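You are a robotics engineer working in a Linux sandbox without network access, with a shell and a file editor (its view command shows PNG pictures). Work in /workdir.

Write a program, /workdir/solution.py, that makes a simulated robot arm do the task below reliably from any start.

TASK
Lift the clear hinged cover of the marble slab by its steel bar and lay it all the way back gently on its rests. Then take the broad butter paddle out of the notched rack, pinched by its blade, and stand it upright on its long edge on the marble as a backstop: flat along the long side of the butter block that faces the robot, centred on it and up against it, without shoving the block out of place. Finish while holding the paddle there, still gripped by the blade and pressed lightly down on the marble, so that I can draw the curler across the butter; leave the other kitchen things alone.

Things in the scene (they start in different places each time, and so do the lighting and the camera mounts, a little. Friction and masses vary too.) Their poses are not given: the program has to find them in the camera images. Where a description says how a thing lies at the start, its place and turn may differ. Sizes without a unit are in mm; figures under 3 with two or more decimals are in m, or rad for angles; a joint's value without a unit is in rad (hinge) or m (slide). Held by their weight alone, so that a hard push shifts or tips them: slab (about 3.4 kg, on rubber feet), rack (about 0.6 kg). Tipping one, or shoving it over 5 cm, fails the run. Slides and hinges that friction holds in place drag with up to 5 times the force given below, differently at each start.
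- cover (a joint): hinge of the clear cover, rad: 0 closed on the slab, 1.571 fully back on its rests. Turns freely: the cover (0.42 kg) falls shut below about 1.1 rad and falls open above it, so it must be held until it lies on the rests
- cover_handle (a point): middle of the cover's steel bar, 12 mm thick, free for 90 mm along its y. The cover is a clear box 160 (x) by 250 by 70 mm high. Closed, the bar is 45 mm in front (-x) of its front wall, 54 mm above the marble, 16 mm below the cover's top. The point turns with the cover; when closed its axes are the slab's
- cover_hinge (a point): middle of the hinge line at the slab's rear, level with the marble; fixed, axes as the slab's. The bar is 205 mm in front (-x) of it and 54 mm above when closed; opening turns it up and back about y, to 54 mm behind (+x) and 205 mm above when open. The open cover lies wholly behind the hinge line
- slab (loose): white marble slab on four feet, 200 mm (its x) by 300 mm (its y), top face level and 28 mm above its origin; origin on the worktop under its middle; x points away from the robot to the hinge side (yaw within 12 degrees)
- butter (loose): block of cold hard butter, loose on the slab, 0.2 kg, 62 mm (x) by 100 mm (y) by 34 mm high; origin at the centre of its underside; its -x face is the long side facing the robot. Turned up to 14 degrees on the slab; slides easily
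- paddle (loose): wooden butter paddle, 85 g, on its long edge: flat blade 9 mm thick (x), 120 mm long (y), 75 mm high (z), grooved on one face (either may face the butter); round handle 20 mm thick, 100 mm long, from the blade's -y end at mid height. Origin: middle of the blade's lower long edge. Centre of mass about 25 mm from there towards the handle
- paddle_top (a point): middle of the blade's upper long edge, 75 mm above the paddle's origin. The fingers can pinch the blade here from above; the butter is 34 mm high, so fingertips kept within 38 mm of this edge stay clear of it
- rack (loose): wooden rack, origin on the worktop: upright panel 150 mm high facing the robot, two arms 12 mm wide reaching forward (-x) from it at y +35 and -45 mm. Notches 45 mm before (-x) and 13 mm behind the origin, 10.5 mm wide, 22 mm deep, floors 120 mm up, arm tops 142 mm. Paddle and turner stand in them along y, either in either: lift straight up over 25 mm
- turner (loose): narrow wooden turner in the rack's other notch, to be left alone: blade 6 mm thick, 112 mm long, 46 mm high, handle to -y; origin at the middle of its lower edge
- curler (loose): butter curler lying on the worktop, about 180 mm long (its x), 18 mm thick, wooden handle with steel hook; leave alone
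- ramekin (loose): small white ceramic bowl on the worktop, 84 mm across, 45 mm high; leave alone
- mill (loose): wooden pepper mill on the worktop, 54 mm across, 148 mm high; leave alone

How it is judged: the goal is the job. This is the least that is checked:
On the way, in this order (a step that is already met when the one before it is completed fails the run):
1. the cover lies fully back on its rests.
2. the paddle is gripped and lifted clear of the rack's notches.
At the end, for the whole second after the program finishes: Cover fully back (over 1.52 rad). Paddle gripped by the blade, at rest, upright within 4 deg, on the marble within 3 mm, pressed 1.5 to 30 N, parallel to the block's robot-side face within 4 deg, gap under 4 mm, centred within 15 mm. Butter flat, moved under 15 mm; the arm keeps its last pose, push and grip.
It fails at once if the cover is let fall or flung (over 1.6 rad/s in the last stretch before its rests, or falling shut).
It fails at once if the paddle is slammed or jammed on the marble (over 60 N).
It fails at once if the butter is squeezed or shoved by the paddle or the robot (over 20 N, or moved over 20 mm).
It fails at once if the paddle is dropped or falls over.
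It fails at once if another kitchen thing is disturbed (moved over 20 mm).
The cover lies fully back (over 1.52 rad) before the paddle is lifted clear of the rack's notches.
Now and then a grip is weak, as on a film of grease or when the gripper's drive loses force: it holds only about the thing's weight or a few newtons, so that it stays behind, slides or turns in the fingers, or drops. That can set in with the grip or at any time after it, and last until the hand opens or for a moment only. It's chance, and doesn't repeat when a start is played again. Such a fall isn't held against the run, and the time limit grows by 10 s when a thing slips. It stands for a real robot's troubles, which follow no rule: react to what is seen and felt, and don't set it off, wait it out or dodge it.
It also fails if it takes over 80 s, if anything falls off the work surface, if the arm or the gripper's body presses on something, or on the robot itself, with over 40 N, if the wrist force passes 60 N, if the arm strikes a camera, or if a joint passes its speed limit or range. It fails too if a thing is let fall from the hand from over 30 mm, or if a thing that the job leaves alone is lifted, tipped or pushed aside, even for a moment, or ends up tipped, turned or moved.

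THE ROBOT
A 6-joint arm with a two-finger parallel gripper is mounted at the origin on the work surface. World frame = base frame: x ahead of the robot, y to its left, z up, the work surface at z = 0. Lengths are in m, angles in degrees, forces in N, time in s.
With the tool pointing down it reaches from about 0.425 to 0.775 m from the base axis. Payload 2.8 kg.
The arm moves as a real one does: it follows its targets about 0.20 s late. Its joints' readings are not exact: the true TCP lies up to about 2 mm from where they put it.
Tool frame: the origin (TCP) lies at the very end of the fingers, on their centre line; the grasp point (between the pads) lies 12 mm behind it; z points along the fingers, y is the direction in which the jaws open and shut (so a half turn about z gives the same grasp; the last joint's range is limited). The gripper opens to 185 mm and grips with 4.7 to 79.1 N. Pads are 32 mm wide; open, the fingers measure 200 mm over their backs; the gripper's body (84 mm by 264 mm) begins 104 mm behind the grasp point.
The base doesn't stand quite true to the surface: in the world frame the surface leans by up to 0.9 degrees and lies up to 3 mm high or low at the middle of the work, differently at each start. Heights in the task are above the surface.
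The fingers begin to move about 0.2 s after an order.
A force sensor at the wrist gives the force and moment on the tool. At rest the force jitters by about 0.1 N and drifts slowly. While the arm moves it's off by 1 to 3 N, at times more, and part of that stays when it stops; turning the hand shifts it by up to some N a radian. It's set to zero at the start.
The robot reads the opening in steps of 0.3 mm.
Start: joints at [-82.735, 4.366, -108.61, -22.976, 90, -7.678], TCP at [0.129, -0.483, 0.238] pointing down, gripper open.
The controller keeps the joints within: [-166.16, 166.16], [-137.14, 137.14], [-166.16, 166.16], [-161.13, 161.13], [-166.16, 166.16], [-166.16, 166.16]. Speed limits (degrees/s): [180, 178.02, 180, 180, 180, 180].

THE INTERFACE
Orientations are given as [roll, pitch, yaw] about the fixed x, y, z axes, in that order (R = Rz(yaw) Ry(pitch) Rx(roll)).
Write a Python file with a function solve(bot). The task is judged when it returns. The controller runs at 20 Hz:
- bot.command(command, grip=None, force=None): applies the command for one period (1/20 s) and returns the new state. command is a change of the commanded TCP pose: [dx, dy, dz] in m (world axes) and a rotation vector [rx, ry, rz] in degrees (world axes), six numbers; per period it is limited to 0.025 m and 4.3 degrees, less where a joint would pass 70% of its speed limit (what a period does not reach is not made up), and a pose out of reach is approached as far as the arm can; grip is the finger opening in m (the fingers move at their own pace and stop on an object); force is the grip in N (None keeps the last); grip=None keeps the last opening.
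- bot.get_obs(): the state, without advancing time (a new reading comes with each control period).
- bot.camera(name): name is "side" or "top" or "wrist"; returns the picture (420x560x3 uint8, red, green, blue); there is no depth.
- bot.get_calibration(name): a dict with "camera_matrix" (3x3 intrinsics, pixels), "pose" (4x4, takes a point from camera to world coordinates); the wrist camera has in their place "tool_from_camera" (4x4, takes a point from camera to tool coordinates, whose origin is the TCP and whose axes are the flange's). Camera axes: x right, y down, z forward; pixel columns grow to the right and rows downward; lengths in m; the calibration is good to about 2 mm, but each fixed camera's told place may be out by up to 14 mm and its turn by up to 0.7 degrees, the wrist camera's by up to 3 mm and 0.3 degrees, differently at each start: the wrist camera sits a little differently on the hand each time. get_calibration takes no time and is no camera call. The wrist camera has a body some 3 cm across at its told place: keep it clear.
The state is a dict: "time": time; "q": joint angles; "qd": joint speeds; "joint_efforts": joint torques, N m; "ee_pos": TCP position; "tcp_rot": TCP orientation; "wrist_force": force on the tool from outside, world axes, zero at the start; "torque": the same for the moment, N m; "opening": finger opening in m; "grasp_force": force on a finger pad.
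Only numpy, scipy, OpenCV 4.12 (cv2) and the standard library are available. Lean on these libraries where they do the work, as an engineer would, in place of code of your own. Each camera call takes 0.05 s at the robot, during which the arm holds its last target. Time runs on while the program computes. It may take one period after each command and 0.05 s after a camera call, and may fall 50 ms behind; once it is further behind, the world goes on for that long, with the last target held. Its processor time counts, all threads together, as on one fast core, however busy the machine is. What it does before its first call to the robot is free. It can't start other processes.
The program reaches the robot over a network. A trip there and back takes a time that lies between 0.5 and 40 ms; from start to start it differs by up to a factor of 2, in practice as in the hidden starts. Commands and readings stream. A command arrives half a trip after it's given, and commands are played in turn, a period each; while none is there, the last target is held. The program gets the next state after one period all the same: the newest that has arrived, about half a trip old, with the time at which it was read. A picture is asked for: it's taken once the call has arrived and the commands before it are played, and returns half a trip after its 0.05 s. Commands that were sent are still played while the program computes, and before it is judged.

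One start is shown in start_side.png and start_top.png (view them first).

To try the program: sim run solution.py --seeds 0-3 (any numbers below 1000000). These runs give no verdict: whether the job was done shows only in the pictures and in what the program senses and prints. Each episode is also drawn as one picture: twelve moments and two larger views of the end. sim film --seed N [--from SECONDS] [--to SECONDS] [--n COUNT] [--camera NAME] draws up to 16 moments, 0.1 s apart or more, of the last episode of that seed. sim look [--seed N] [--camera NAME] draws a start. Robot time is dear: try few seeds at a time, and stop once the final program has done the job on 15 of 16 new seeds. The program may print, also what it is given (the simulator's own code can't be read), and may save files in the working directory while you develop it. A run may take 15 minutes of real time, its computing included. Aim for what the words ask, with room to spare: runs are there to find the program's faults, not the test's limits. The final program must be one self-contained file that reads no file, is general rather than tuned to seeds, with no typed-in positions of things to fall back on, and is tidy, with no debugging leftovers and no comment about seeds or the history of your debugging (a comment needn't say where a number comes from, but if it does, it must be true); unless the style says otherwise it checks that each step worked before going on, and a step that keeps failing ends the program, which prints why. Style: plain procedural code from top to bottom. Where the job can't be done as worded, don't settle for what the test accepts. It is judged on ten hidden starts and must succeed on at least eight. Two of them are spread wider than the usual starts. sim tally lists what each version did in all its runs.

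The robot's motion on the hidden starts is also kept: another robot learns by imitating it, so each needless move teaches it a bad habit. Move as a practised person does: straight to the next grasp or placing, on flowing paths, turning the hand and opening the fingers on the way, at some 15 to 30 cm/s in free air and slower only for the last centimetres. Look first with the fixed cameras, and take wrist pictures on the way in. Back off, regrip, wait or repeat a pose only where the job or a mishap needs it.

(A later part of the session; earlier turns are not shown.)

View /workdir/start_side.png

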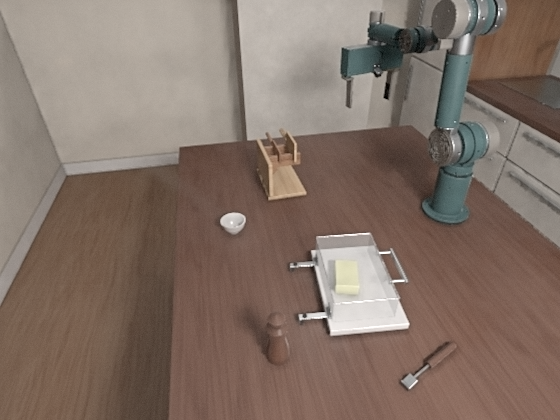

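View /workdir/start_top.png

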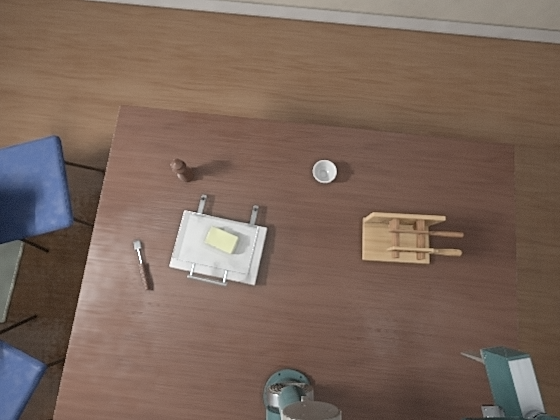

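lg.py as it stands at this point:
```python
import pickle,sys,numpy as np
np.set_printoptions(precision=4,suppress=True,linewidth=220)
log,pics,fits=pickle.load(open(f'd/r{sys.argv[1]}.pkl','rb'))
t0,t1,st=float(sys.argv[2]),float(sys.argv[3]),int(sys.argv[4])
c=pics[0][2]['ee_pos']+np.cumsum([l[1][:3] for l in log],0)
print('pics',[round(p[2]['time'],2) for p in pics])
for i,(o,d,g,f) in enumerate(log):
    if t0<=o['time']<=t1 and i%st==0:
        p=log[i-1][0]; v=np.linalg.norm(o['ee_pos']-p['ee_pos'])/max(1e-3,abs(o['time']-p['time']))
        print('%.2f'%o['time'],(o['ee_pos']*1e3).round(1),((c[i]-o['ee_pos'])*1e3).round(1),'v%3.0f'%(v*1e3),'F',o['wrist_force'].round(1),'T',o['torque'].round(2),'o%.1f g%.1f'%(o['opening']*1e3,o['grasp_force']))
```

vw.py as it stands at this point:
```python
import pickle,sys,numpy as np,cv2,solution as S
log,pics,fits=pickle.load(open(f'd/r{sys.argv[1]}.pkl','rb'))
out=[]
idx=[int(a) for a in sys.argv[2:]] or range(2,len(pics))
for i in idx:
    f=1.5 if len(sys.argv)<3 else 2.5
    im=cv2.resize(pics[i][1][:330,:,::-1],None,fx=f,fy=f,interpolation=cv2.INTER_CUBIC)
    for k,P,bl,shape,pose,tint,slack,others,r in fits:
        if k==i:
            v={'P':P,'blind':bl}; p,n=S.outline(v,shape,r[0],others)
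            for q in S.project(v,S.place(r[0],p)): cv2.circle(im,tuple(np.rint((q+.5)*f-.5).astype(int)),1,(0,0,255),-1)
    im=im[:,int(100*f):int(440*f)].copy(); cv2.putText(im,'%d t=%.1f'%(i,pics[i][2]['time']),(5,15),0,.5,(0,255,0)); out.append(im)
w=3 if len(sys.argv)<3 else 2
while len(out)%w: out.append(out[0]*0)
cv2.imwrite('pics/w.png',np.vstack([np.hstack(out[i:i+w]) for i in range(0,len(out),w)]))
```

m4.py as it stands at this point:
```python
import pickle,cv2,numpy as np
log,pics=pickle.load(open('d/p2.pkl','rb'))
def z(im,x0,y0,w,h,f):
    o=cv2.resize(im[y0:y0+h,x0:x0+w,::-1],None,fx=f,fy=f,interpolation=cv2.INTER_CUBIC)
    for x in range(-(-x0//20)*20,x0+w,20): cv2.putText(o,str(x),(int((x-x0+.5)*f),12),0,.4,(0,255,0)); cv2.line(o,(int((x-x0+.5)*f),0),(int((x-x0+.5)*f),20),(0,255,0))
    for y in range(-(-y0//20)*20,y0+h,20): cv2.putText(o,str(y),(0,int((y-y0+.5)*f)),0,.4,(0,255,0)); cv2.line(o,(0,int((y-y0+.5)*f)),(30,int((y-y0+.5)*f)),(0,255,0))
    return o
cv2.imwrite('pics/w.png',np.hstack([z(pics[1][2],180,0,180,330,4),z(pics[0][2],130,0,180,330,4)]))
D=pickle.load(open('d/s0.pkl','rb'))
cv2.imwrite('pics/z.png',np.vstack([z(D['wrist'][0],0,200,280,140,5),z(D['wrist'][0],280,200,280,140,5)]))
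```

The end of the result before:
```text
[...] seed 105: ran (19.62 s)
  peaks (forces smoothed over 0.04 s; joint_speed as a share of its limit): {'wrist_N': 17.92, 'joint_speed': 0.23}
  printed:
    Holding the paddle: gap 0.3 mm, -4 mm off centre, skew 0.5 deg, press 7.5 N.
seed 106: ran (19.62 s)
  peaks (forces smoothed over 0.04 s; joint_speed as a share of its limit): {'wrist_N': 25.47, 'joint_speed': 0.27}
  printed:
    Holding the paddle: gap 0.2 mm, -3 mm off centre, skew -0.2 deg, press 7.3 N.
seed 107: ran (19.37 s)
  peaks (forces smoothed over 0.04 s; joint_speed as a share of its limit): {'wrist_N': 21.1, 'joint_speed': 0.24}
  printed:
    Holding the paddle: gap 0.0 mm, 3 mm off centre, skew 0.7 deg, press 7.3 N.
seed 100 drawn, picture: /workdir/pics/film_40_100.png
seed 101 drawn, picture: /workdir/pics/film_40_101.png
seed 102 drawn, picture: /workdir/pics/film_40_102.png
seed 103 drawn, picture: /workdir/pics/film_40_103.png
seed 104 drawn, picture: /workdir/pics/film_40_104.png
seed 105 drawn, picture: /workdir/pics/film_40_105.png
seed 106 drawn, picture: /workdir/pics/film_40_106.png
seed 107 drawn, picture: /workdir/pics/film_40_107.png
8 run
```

```bash
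cd /workdir; sim run solution.py --seeds 108-115 | grep -v drawn; python3 - <<'E'
import cv2,glob,numpy as np
o=[]
for s in range(100,116):
    im=cv2.imread(glob.glob(f'pics/film_*_{s}.png')[0])
    a=im[700:1030,130:430]; b=cv2.resize(im[500:665,1010:1160],(300,330),interpolation=cv2.INTER_CUBIC)
    t=np.hstack([a,b]); cv2.putText(t,str(s),(5,20),0,.7,(0,255,0),2); o.append(cv2.resize(t,(480,264),interpolation=cv2.INTER_AREA))
cv2.imwrite('pics/z.png',np.vstack([np.hstack(o[i:i+4]) for i in range(0,16,4)]))
E
sim tally | tail -8
```

View /workdir/pics/z.png

```text
seed 108: ran (19.47 s)
  peaks (forces smoothed over 0.04 s; joint_speed as a share of its limit): {'wrist_N': 20.81, 'joint_speed': 0.24}
  printed:
    Holding the paddle: gap 0.2 mm, 3 mm off centre, skew -0.2 deg, press 7.6 N.
seed 109: ran (24.38 s)
  peaks (forces smoothed over 0.04 s; joint_speed as a share of its limit): {'wrist_N': 20.74, 'joint_speed': 0.22}
  printed:
    The paddle slipped in the rack; taking it again.
    Holding the paddle: gap 0.0 mm, -3 mm off centre, skew 0.1 deg, press 7.5 N.
seed 110: ran (19.42 s)
  peaks (forces smoothed over 0.04 s; joint_speed as a share of its limit): {'wrist_N': 23.43, 'joint_speed': 0.29}
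  printed:
    Holding the paddle: gap 0.2 mm, 4 mm off centre, skew 0.1 deg, press 7.5 N.
seed 111: ran (19.63 s)
  peaks (forces smoothed over 0.04 s; joint_speed as a share of its limit): {'wrist_N': 21.33, 'joint_speed': 0.22}
  printed:
    Holding the paddle: gap 0.5 mm, 3 mm off centre, skew 0.4 deg, press 7.5 N.
seed 112: ran (24.92 s)
  peaks (forces smoothed over 0.04 s; joint_speed as a share of its limit): {'wrist_N': 20.39, 'joint_speed': 0.27}
  printed:
    The paddle slipped; pinching it again.
    The paddle slipped; pinching it again.
    Holding the paddle: gap 2.7 mm, -6 mm off centre, skew 0.6 deg, press 8.7 N.
seed 113: ran (19.82 s)
  peaks (forces smoothed over 0.04 s; joint_speed as a share of its limit): {'wrist_N': 23.22, 'joint_speed': 0.25}
  printed:
    Holding the paddle: gap 0.3 mm, -3 mm off centre, skew 0.1 deg, press 7.4 N.
seed 114: ran (18.67 s)
  peaks (forces smoothed over 0.04 s; joint_speed as a share of its limit): {'wrist_N': 21.05, 'joint_speed': 0.24}
  printed:
    Holding the paddle: gap 0.2 mm, -3 mm off centre, skew 0.3 deg, press 7.4 N.
seed 115: ran (20.52 s)
  peaks (forces smoothed over 0.04 s; joint_speed as a share of its limit): {'wrist_N': 20.8, 'joint_speed': 0.26}
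  printed:
    Holding the paddle: gap 0.2 mm, 4 mm off centre, skew -0.1 deg, press 6.9 N.
8 run
version 1, probe.py: 1 runs, on seeds 0; peak wrist force 0 N, highest fall 0 mm, largest shift of a thing to be left alone 0 mm
version 2, probe.py: 11 runs, on seeds 1-11; peak wrist force 0 N, highest fall 0 mm, largest shift of a thing to be left alone 0 mm
version 3, probe2.py: 1 runs, on seeds 0; peak wrist force 2 N, highest fall 0 mm, largest shift of a thing to be left alone 0 mm
version 4, dev.py: 4 runs, on seeds 0-1; peak wrist force 34 N, highest fall 1 mm, largest shift of a thing to be left alone 9 mm
version 5, dev.py: 4 runs, on seeds 1-4; peak wrist force 21 N, highest fall 0 mm, largest shift of a thing to be left alone 2 mm
version 6, dev.py: 10 runs, on seeds 5-14; peak wrist force 27 N, highest fall 0 mm, largest shift of a thing to be left alone 5 mm
version 7, dev.py: 1 runs, on seeds 14; peak wrist force 24 N, highest fall 0 mm, largest shift of a thing to be left alone 2 mm
version 8, solution.py as it stands: 16 runs, on seeds 100-115; peak wrist force 26 N, highest fall 0 mm, largest shift of a thing to be left alone 4 mm
```

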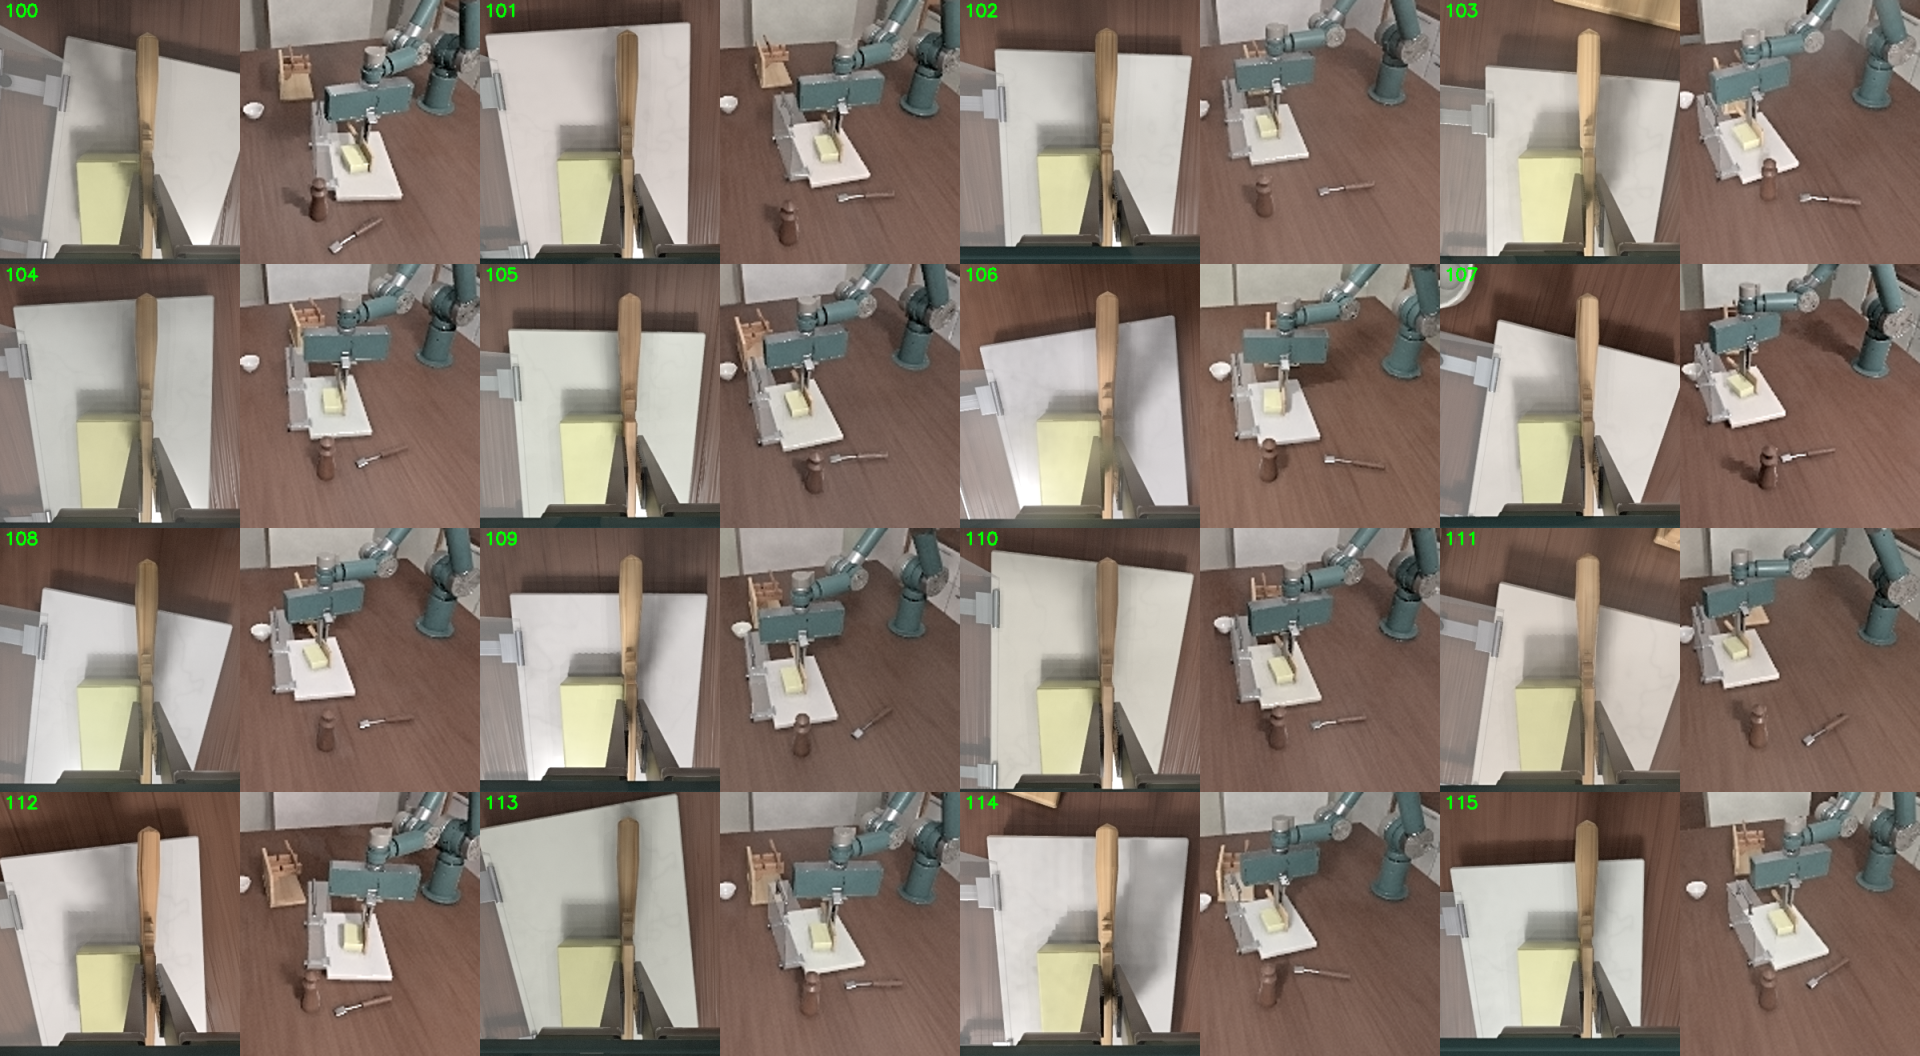

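```bash
cd /workdir; sim film --seed 112 --from 17 --to 24 --n 12 --camera wrist; cp pics/part_112_0.png pics/keep112.png 2>/dev/null; ls -t pics | head -3; sim run dev.py --seeds 112 | grep -v drawn; cat > t7.py <<'E'
import pickle,numpy as np,sys
np.set_printoptions(precision=1,suppress=True,linewidth=220)
for r in map(int,sys.argv[1:]):
    log,pics,fits=pickle.load(open(f'd/r{r}.pkl','rb'))
    i=[k for k,l in enumerate(log) if l[2]==0 and l[3]==25][0]
    P=np.array([l[0]['ee_pos'] for l in log[i-2:i+24]])*1e3; F=np.array([l[0]['wrist_force'] for l in log[i-2:i+24]]); u=P[0,:2]/np.linalg.norm(P[0,:2])
    print(r,'r',np.linalg.norm(P[0,:2]).round());print('  dz',(P-P[2])[:,2]);print('  dr',(P-P[2])[:,:2]@u);print('  Fx',(F-F[0])[:,0])
E
python3 t7.py 7 8 9 10 11 12 13 14
```

```text
picture: /workdir/pics/part_1_112.png
part_1_112.png
z.png
film_48_115.png
seed 112: ran (21.72 s, 0.06 s of it while the program computed)
  peaks (forces smoothed over 0.04 s; joint_speed as a share of its limit): {'wrist_N': 21.0, 'joint_speed': 0.27}
  printed:
    0.2 survey [ 0.4693  0.2529  0.     -0.1878] [ 0.0012 -0.0005  0.028  -0.1223] [ 0.6636 -0.1252  0.      0.0467] 1 [1.0, 1.0, 0.85, 1.0]
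    3.9 locate_slab [ 0.4675  0.2391 -0.0066 -0.1883] [0.97]
    9.1 swing_cover True 1.569564074537269
    11.4 locate_paddle [ 0.6596 -0.1435  0.0013  0.0445] 1 [0.013  0.0001 0.12   0.    ] [0.91, 0.26, 0.91]
    12.9 handle_shift 3.9
    13.4 handle_shift 2.8
    16.3 locate_butter (array([-0.0003, -0.002 , -0.0001,  0.0185]), array([ 0.013 , -0.0024, -0.117 ,  0.018 ])) [0.97]
    16.3 handle_shift -0.7
    18.9 touch_down [ 0.0001  0.0001 -0.0045] 1.6817936776976596
    19.8 slide True [-0.0001 -0.0005 -0.0044] 7.6
    19.9 handle_shift -1.7
    19.9 locate_butter (array([ 0.0011, -0.0042, -0.    ,  0.0099]), array([ 0.0001, -0.0041,  0.0044,  0.0096])) [0.91]
    Holding the paddle: gap 0.1 mm, -4 mm off centre, skew 0.6 deg, press 7.7 N.
    after [-2.4691  0.1298  9.6621] [0. 0. 0.] 25.00300258398056
    lowgrip []
    log 18 maxF [(5.5, 15), (6.8, 22), (9.2, 18), (19.2, 19)]
1 run
7 r 571.0
  dz [ 0.3 -0.   0.   0.   0.  -0.1 -0.1 -0.1 -0.1 -0.1  0.2  1.6  4.4 11.5 14.3 16.1 17.8 20.1 23.7 29.  35.8 43.9 52.4 60.6 68.  74.7]
  dr [ 0.  -0.   0.   0.   0.  -0.2 -0.3 -0.4 -0.4 -0.8 -1.8 -2.3 -2.1 -0.9 -0.5 -0.5 -0.6 -0.9 -1.2 -1.3 -1.1 -0.7 -0.3 -0.  -0.2 -0.8]
  Fx [ 0.  -0.2 -0.4 -0.5 -0.3 -0.1  0.8  0.9  1.1  1.9  1.   0.7 -0.5 -0.3 -1.6 -0.7  0.1  0.   0.1  0.2  0.3  0.2 -0.7 -0.1 -0.1 -0.9]
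8 r 700.0
  dz [ 0.2 -0.1  0.  -0.  -0.  -0.  -0.  -0.1 -0.  -0.   0.5  2.3  5.3 12.4 15.1 16.9 18.4 20.4 23.9 29.1 36.1 44.2 52.7 60.9 68.4 74.9]
  dr [-0.2 -0.   0.   0.  -0.  -0.  -0.  -0.1 -0.2 -0.8 -1.5 -1.7 -1.4 -0.4 -0.  -0.1 -0.3 -0.7 -1.  -1.  -0.9 -0.5 -0.1 -0.1 -0.9 -2.7]
  Fx [ 0.  -0.1 -0.3 -0.   0.  -0.1  0.   0.5  1.2  0.2  2.2  0.4 -0.6 -0.1 -1.5 -0.3  0.2  0.   0.1  0.3  0.4 -0.3  0.1  0.2  0.2  0.1]
9 r 462.0
  dz [ 0.5  0.   0.   0.  -0.1 -0.4 -0.3 -0.1  0.2  1.   2.5  4.7  7.5 13.6 15.6 16.9 18.  19.6 22.5 27.1 33.5 41.4 49.8 58.2 65.9 72.8]
  dr [-0.1 -0.   0.   0.  -0.1 -0.5 -1.1 -1.2 -1.3 -1.3 -1.3 -1.2 -0.9 -0.   0.2  0.1 -0.2 -0.7 -1.1 -1.2 -1.2 -0.7 -0.3 -0.  -0.3 -1.3]
  Fx [ 0.  -0.1  0.1  0.1  0.3  0.6  1.4  1.6  1.6  1.3  1.  -0.2 -0.1  0.2 -1.2 -0.1 -0.  -0.  -0.4 -0.2 -0.3  0.  -0.4 -0.2 -0.   0.2]
10 r 605.0
  dz [ 0.4  0.   0.   0.  -0.  -0.  -0.1 -0.   0.   0.3  1.5  3.8  6.9 13.4 15.6 17.  18.1 19.9 22.9 27.8 34.3 42.2 50.8 59.1 66.8 73.6]
  dr [-0.   0.   0.   0.   0.  -0.  -0.4 -0.8 -1.2 -1.8 -2.1 -1.9 -1.5 -0.5 -0.3 -0.3 -0.5 -0.9 -1.2 -1.3 -1.2 -0.9 -0.5 -0.4 -1.  -2.5]
  Fx [ 0.   0.1 -0.1  0.  -0.   0.1  0.2  0.2  1.   0.9  0.6 -0.2 -0.  -1.  -1.4 -0.9 -0.3 -0.1  0.1 -0.   0.7  0.2 -0.3  0.3  0.2 -0.2]
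11 r 571.0
  dz [ 0.3 -0.   0.   0.  -0.  -0.  -0.1 -0.  -0.1 -0.   0.2  1.5  4.1  7.6 11.3 16.1 17.  17.4 18.2 19.7 22.6 27.4 34.  41.8 50.3 58.7]
  dr [-0.  -0.   0.   0.   0.  -0.1 -0.2 -0.2 -0.4 -0.8 -1.7 -2.3 -2.2 -1.7 -1.  -0.3 -0.3 -0.4 -0.7 -1.  -1.2 -1.3 -1.1 -0.8 -0.3 -0.1]
  Fx [ 0.  -0.1 -0.   0.   0.   0.2  1.2  1.2  1.3  0.2  0.4  1.3 -0.2  0.2  0.2 -1.2 -1.1 -0.1  0.  -0.3 -0.3 -0.4  0.2  0.  -0.7 -0.2]
12 r 564.0
  dz [ 0.2 -0.   0.   0.   0.  -0.1 -0.2 -0.2 -0.2 -0.1  0.1  1.4  4.1  7.6 11.3 16.4 17.2 17.7 18.4 19.8 22.8 27.6 34.1 42.  50.4 58.8]
  dr [-0.  -0.   0.   0.   0.  -0.2 -0.3 -0.4 -0.4 -0.8 -1.7 -2.3 -2.2 -1.7 -1.  -0.3 -0.3 -0.4 -0.7 -1.  -1.2 -1.3 -1.2 -0.8 -0.3 -0.1]
  Fx [ 0.  -0.3 -0.2 -0.5 -0.2  0.9  1.   0.9  0.9  0.7  1.3  0.8 -0.3 -0.3 -0.2 -1.2 -1.1 -0.2 -0.2  0.1  0.1 -0.6 -0.8 -0.2  0.1  0.1]
13 r 576.0
  dz [ 0.5  0.1  0.   0.   0.  -0.1 -0.1 -0.1 -0.   0.4  1.8  4.1  7.1 14.  16.  17.1 18.1 19.7 22.6 27.3 33.8 41.7 50.2 58.5 66.3 73.1]
  dr [ 0.1  0.1  0.   0.   0.  -0.1 -0.6 -1.  -1.5 -1.9 -2.  -1.8 -1.4 -0.4 -0.2 -0.3 -0.6 -1.  -1.3 -1.5 -1.3 -1.  -0.5 -0.4 -0.8 -1.9]
  Fx [ 0.   0.1  0.1  0.1 -0.   1.   0.4  0.3  0.9  1.2  1.2  0.1  0.3  0.2 -1.2  0.2  0.5 -0.2 -0.2  0.  -0.2 -0.2 -0.   0.4  0.3  0.1]
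14 r 505.0
  dz [ 0.5  0.   0.   0.  -0.1 -0.3 -0.3 -0.2  0.   0.8  2.3  4.7  7.5 14.  15.9 17.  18.  19.5 22.4 27.1 33.6 41.4 49.9 58.2 65.9 72.8]
  dr [-0.1 -0.   0.   0.  -0.1 -0.4 -0.9 -1.1 -1.3 -1.4 -1.3 -1.2 -0.9  0.   0.2  0.1 -0.2 -0.7 -1.1 -1.2 -1.1 -0.7 -0.2  0.  -0.3 -1.2]
  Fx [ 0.  -0.2  0.2  0.   0.1  1.1  1.4  1.3  1.7  1.5  1.3 -0.2 -0.3 -0.2 -1.3  0.1 -0.1 -0.4  0.7 -0.3  0.3 -0.3 -0.6  0.1 -0.1  0. ]
```

View /workdir/pics/part_1_112.png

```bash
cd /workdir; python3 lg.py 18 12.2 13.9 1; python3 lg.py 18 17 19.4 3; python3 vw.py 18 3 4 5 7
```

View /workdir/pics/w.png

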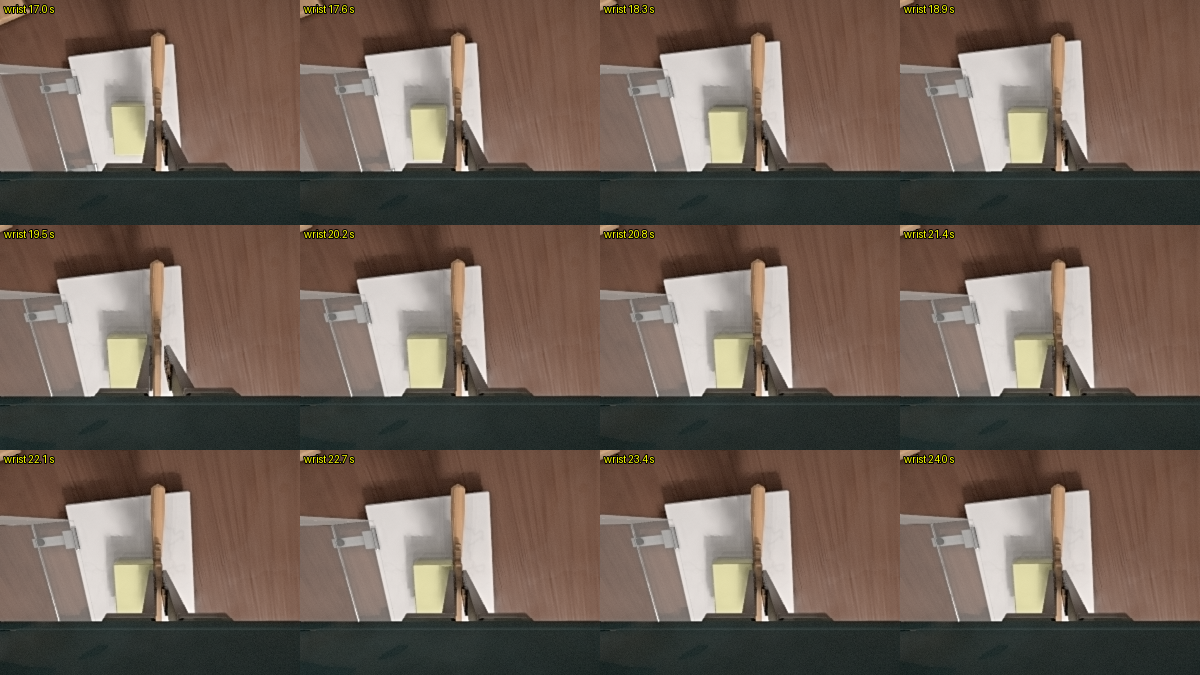

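```text
pics [0.0, 0.05, 3.72, 11.22, 12.82, 13.32, 16.18, 19.82]
12.22 [ 675.2 -166.2  190.9] [ -1.6  -0.5 -21. ] v119 F [ 0.5 -0.1  0.2] T [0.01 0.   0.  ] o25.9 g0.0
12.27 [ 674.9 -166.5  185.3] [ -1.3  -0.3 -16.3] v112 F [ 0.4 -0.8 -0.4] T [-0. -0.  0.] o25.9 g0.0
12.32 [ 674.6 -166.7  180.4] [ -1.   -0.1 -11.1] v 98 F [ 0.   0.1 -1. ] T [ 0.01 -0.02 -0.  ] o25.9 g0.0
12.37 [ 674.3 -166.8  176.6] [-0.7  0.1 -7.2] v 77 F [ 0.1 -0.1 -1.4] T [-0.01 -0.    0.  ] o25.9 g0.0
12.42 [ 673.9 -166.9  173.9] [-0.3  0.2 -4.6] v 53 F [ 0.1 -0.  -1. ] T [0.02 0.   0.01] o25.9 g0.0
12.47 [ 673.9 -167.1  172.5] [-0.3  0.3 -3.2] v 28 F [ 0.2  0.  -0.6] T [ 0. -0.  0.] o25.9 g0.0
12.52 [ 674.  -167.2  171.9] [-0.4  0.5 -2.6] v 13 F [ 0.1 -0.2 -0.4] T [ 0.01  0.01 -0.  ] o25.9 g0.0
12.57 [ 674.1 -167.3  171.7] [-0.5  0.5 -0.4] v  6 F [ 0.2 -0.3  0. ] T [ 0.01 -0.02 -0.  ] o21.8 g0.0
12.62 [ 674.1 -167.2  171.5] [-0.5  0.5  0.4] v  3 F [ 0.1 -0.1  0.2] T [0.03 0.   0.01] o17.5 g0.0
12.67 [ 674.1 -167.2  171.5] [-0.5  0.5  0.4] v  0 F [ 0.3 -0.3  0.2] T [ 0.01 -0.    0.  ] o14.7 g0.0
12.72 [ 674.1 -167.3  171.5] [-0.5  0.5  0.4] v  1 F [-0.  -0.1  0.1] T [0.02 0.07 0.02] o12.2 g0.1
12.77 [ 674.  -167.3  171.5] [-0.4  0.5  0.4] v  1 F [ 0.2 -0.2  0.1] T [0.01 0.01 0.  ] o10.3 g0.0
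12.82 [ 674.1 -167.3  171.5] [-0.4  0.6  0.4] v  1 F [ 0.9 -0.2  0.1] T [-0.02 -0.19 -0.01] o9.0 g24.9
12.93 [ 674.  -167.3  171.5] [-0.4  0.6  0.4] v  1 F [ 0.5 -0.4  1.2] T [-0.06 -0.15 -0.01] o9.0 g24.9
12.97 [ 673.9 -167.3  171.5] [-0.3  0.5  2.5] v  2 F [ 1.1 -0.7  3.4] T [-0.15 -0.3  -0.02] o9.0 g24.9
13.03 [ 673.5 -167.1  171.1] [0.1 0.4 5.8] v 11 F [ 1.  -0.2  2.2] T [-0.02 -0.24 -0.  ] o9.0 g19.5
13.07 [ 672.8 -166.9  170.6] [0.8 0.1 9.4] v 19 F [ 2.9 -0.5  0.7] T [-0.08 -0.86  0.02] o9.0 g18.7
13.12 [ 672.2 -166.6  170.8] [ 1.5 -0.2 12.1] v 15 F [ 1.8 -0.  -2.5] T [ 0.02 -0.57 -0.05] o9.0 g18.6
13.18 [ 671.9 -166.5  172.3] [ 1.7 -0.3 13.6] v 31 F [ 1.6  0.  -2.3] T [ 0.03 -0.47 -0.04] o9.0 g18.6
13.22 [ 672.1 -166.6  175.3] [ 1.5 -0.1 13.5] v 59 F [-0.1 -0.2 -1.2] T [-0.03  0.    0.  ] o9.0 g18.6
13.28 [ 672.6 -166.7  178.9] [ 1.   0.  10.7] v 73 F [ 0.  -0.6 -0.9] T [-0.02 -0.01  0.01] o9.0 g18.6
13.32 [ 673.1 -166.9  182.7] [0.5 0.2 6.6] v 77 F [-0.3 -0.6 -0.4] T [ 0.02  0.05 -0.  ] o9.0 g18.6
13.43 [ 673.6 -167.1  187.6] [0.  0.4 1.7] v 50 F [-1.8 -0.3 -0.6] T [-0.02  0.48  0.03] o9.0 g18.6
13.47 [ 673.6 -167.1  188.7] [-0.   0.4  2.6] v 21 F [-1.2 -0.1 -1.1] T [-0.03  0.4   0.04] o9.0 g18.6
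13.53 [ 673.6 -167.1  189.2] [0.1 0.3 6.1] v 11 F [ 0.  -0.3 -1.3] T [-0.01  0.06  0.01] o9.0 g18.6
13.57 [ 673.4 -167.   189.9] [ 0.2  0.3 11.4] v 14 F [ 0.2 -0.3 -1.6] T [-0.02 -0.02  0.  ] o9.0 g18.6
13.62 [ 673.1 -166.9  191.4] [ 0.5  0.2 17.9] v 31 F [ 0.  -0.7 -1.8] T [-0.01 -0.01 -0.  ] o9.0 g18.6
13.68 [ 672.9 -166.8  194.4] [ 0.7  0.1 24.9] v 59 F [ 0.2 -0.5 -2.2] T [-0.01 -0.    0.01] o9.0 g18.6
13.72 [ 672.8 -166.8  199.2] [ 0.8  0.1 29.6] v 96 F [ 0.1  0.4 -2.7] T [-0.01 -0.    0.01] o9.0 g18.6
13.78 [ 673.  -166.8  205.8] [ 0.6  0.1 31.1] v133 F [-0.1 -0.4 -2. ] T [-0.01  0.01 -0.  ] o9.0 g18.6
13.82 [ 673.3 -167.   213.7] [-0.7  1.7 30.4] v158 F [ 0.4 -1.  -1.5] T [ 0.   -0.01 -0.01] o9.0 g18.6
13.88 [ 673.7 -167.1  222.3] [-3.   4.7 28. ] v172 F [ 0.5 -0.1 -0.8] T [-0.02 -0.03 -0.01] o9.0 g18.6
pics [0.0, 0.05, 3.72, 11.22, 12.82, 13.32, 16.18, 19.82]
17.12 [420.4 222.   86.8] [-0.6 -0.3 -5.1] v 30 F [ 0.2 -0.5 -0.9] T [-0.    0.01  0.01] o9.0 g18.6
17.27 [420.3 221.6  84. ] [-0.4  0.1 -3.8] v 16 F [ 0.3 -0.9 -1. ] T [-0.  0.  0.] o9.0 g18.6
17.43 [420.2 221.3  81.9] [-0.2  0.3 -3.2] v 13 F [ 0.  -0.6 -0.8] T [0.   0.02 0.  ] o9.0 g18.6
17.57 [420.2 221.1  80.1] [-0.   0.4 -2.9] v 11 F [-0.1 -0.5 -0.8] T [-0.01  0.01 -0.  ] o9.0 g18.6
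17.73 [420.2 221.   78.5] [ 0.   0.4 -2.7] v 11 F [ 0.2 -0.3 -0.7] T [0.01 0.02 0.01] o9.0 g18.6
17.88 [420.4 221.   77. ] [ 0.   0.4 -2.7] v  9 F [ 0.2 -0.7 -0.8] T [-0.    0.    0.01] o9.0 g18.6
18.02 [420.5 220.9  75.5] [ 0.   0.4 -2.7] v 10 F [ 0.  -0.6 -0.7] T [-0.01  0.   -0.  ] o9.0 g18.6
18.18 [420.9 220.9  74.3] [-0.2  0.3 -3. ] v  9 F [-0.4 -0.5  1.5] T [0.03 0.15 0.01] o9.0 g18.6
18.32 [420.9 220.8  72.7] [-0.1  0.3 -2.8] v 11 F [-0.4 -0.3  1.4] T [0.04 0.13 0.  ] o9.0 g18.6
18.48 [420.9 220.7  71. ] [ 0.   0.4 -2.7] v 11 F [-0.5 -0.6  1.6] T [0.04 0.14 0.01] o9.0 g18.6
18.62 [421.  220.6  69.5] [ 0.1  0.4 -2.7] v 10 F [-0.4 -0.5  1.7] T [0.04 0.14 0.  ] o9.0 g18.6
18.77 [421.1 220.6  68. ] [ 0.1  0.3 -2.7] v 10 F [-0.2 -0.3  1.7] T [0.05 0.17 0.  ] o9.0 g18.6
18.93 [421.8 220.7  67. ] [-0.5  0.2 -2. ] v 12 F [-1.6 -1.   8.7] T [-0.26  0.45  0.01] o9.0 g25.0
19.07 [422.5 220.8  67. ] [ 0.6 -0.6 -1.8] v  2 F [-2.7 -0.  14.4] T [-0.09  0.89 -0.02] o9.0 g25.0
19.23 [422.7 220.7  66.9] [ 2.1 -1.1 -1.2] v  1 F [-3.9  1.7 18.9] T [ 0.35  1.24 -0.04] o9.0 g25.0
19.38 [423.7 220.   67. ] [ 2.5 -1.  -0.9] v 11 F [-1.5  1.1 10.4] T [ 0.21  0.51 -0.04] o9.0 g25.0
```

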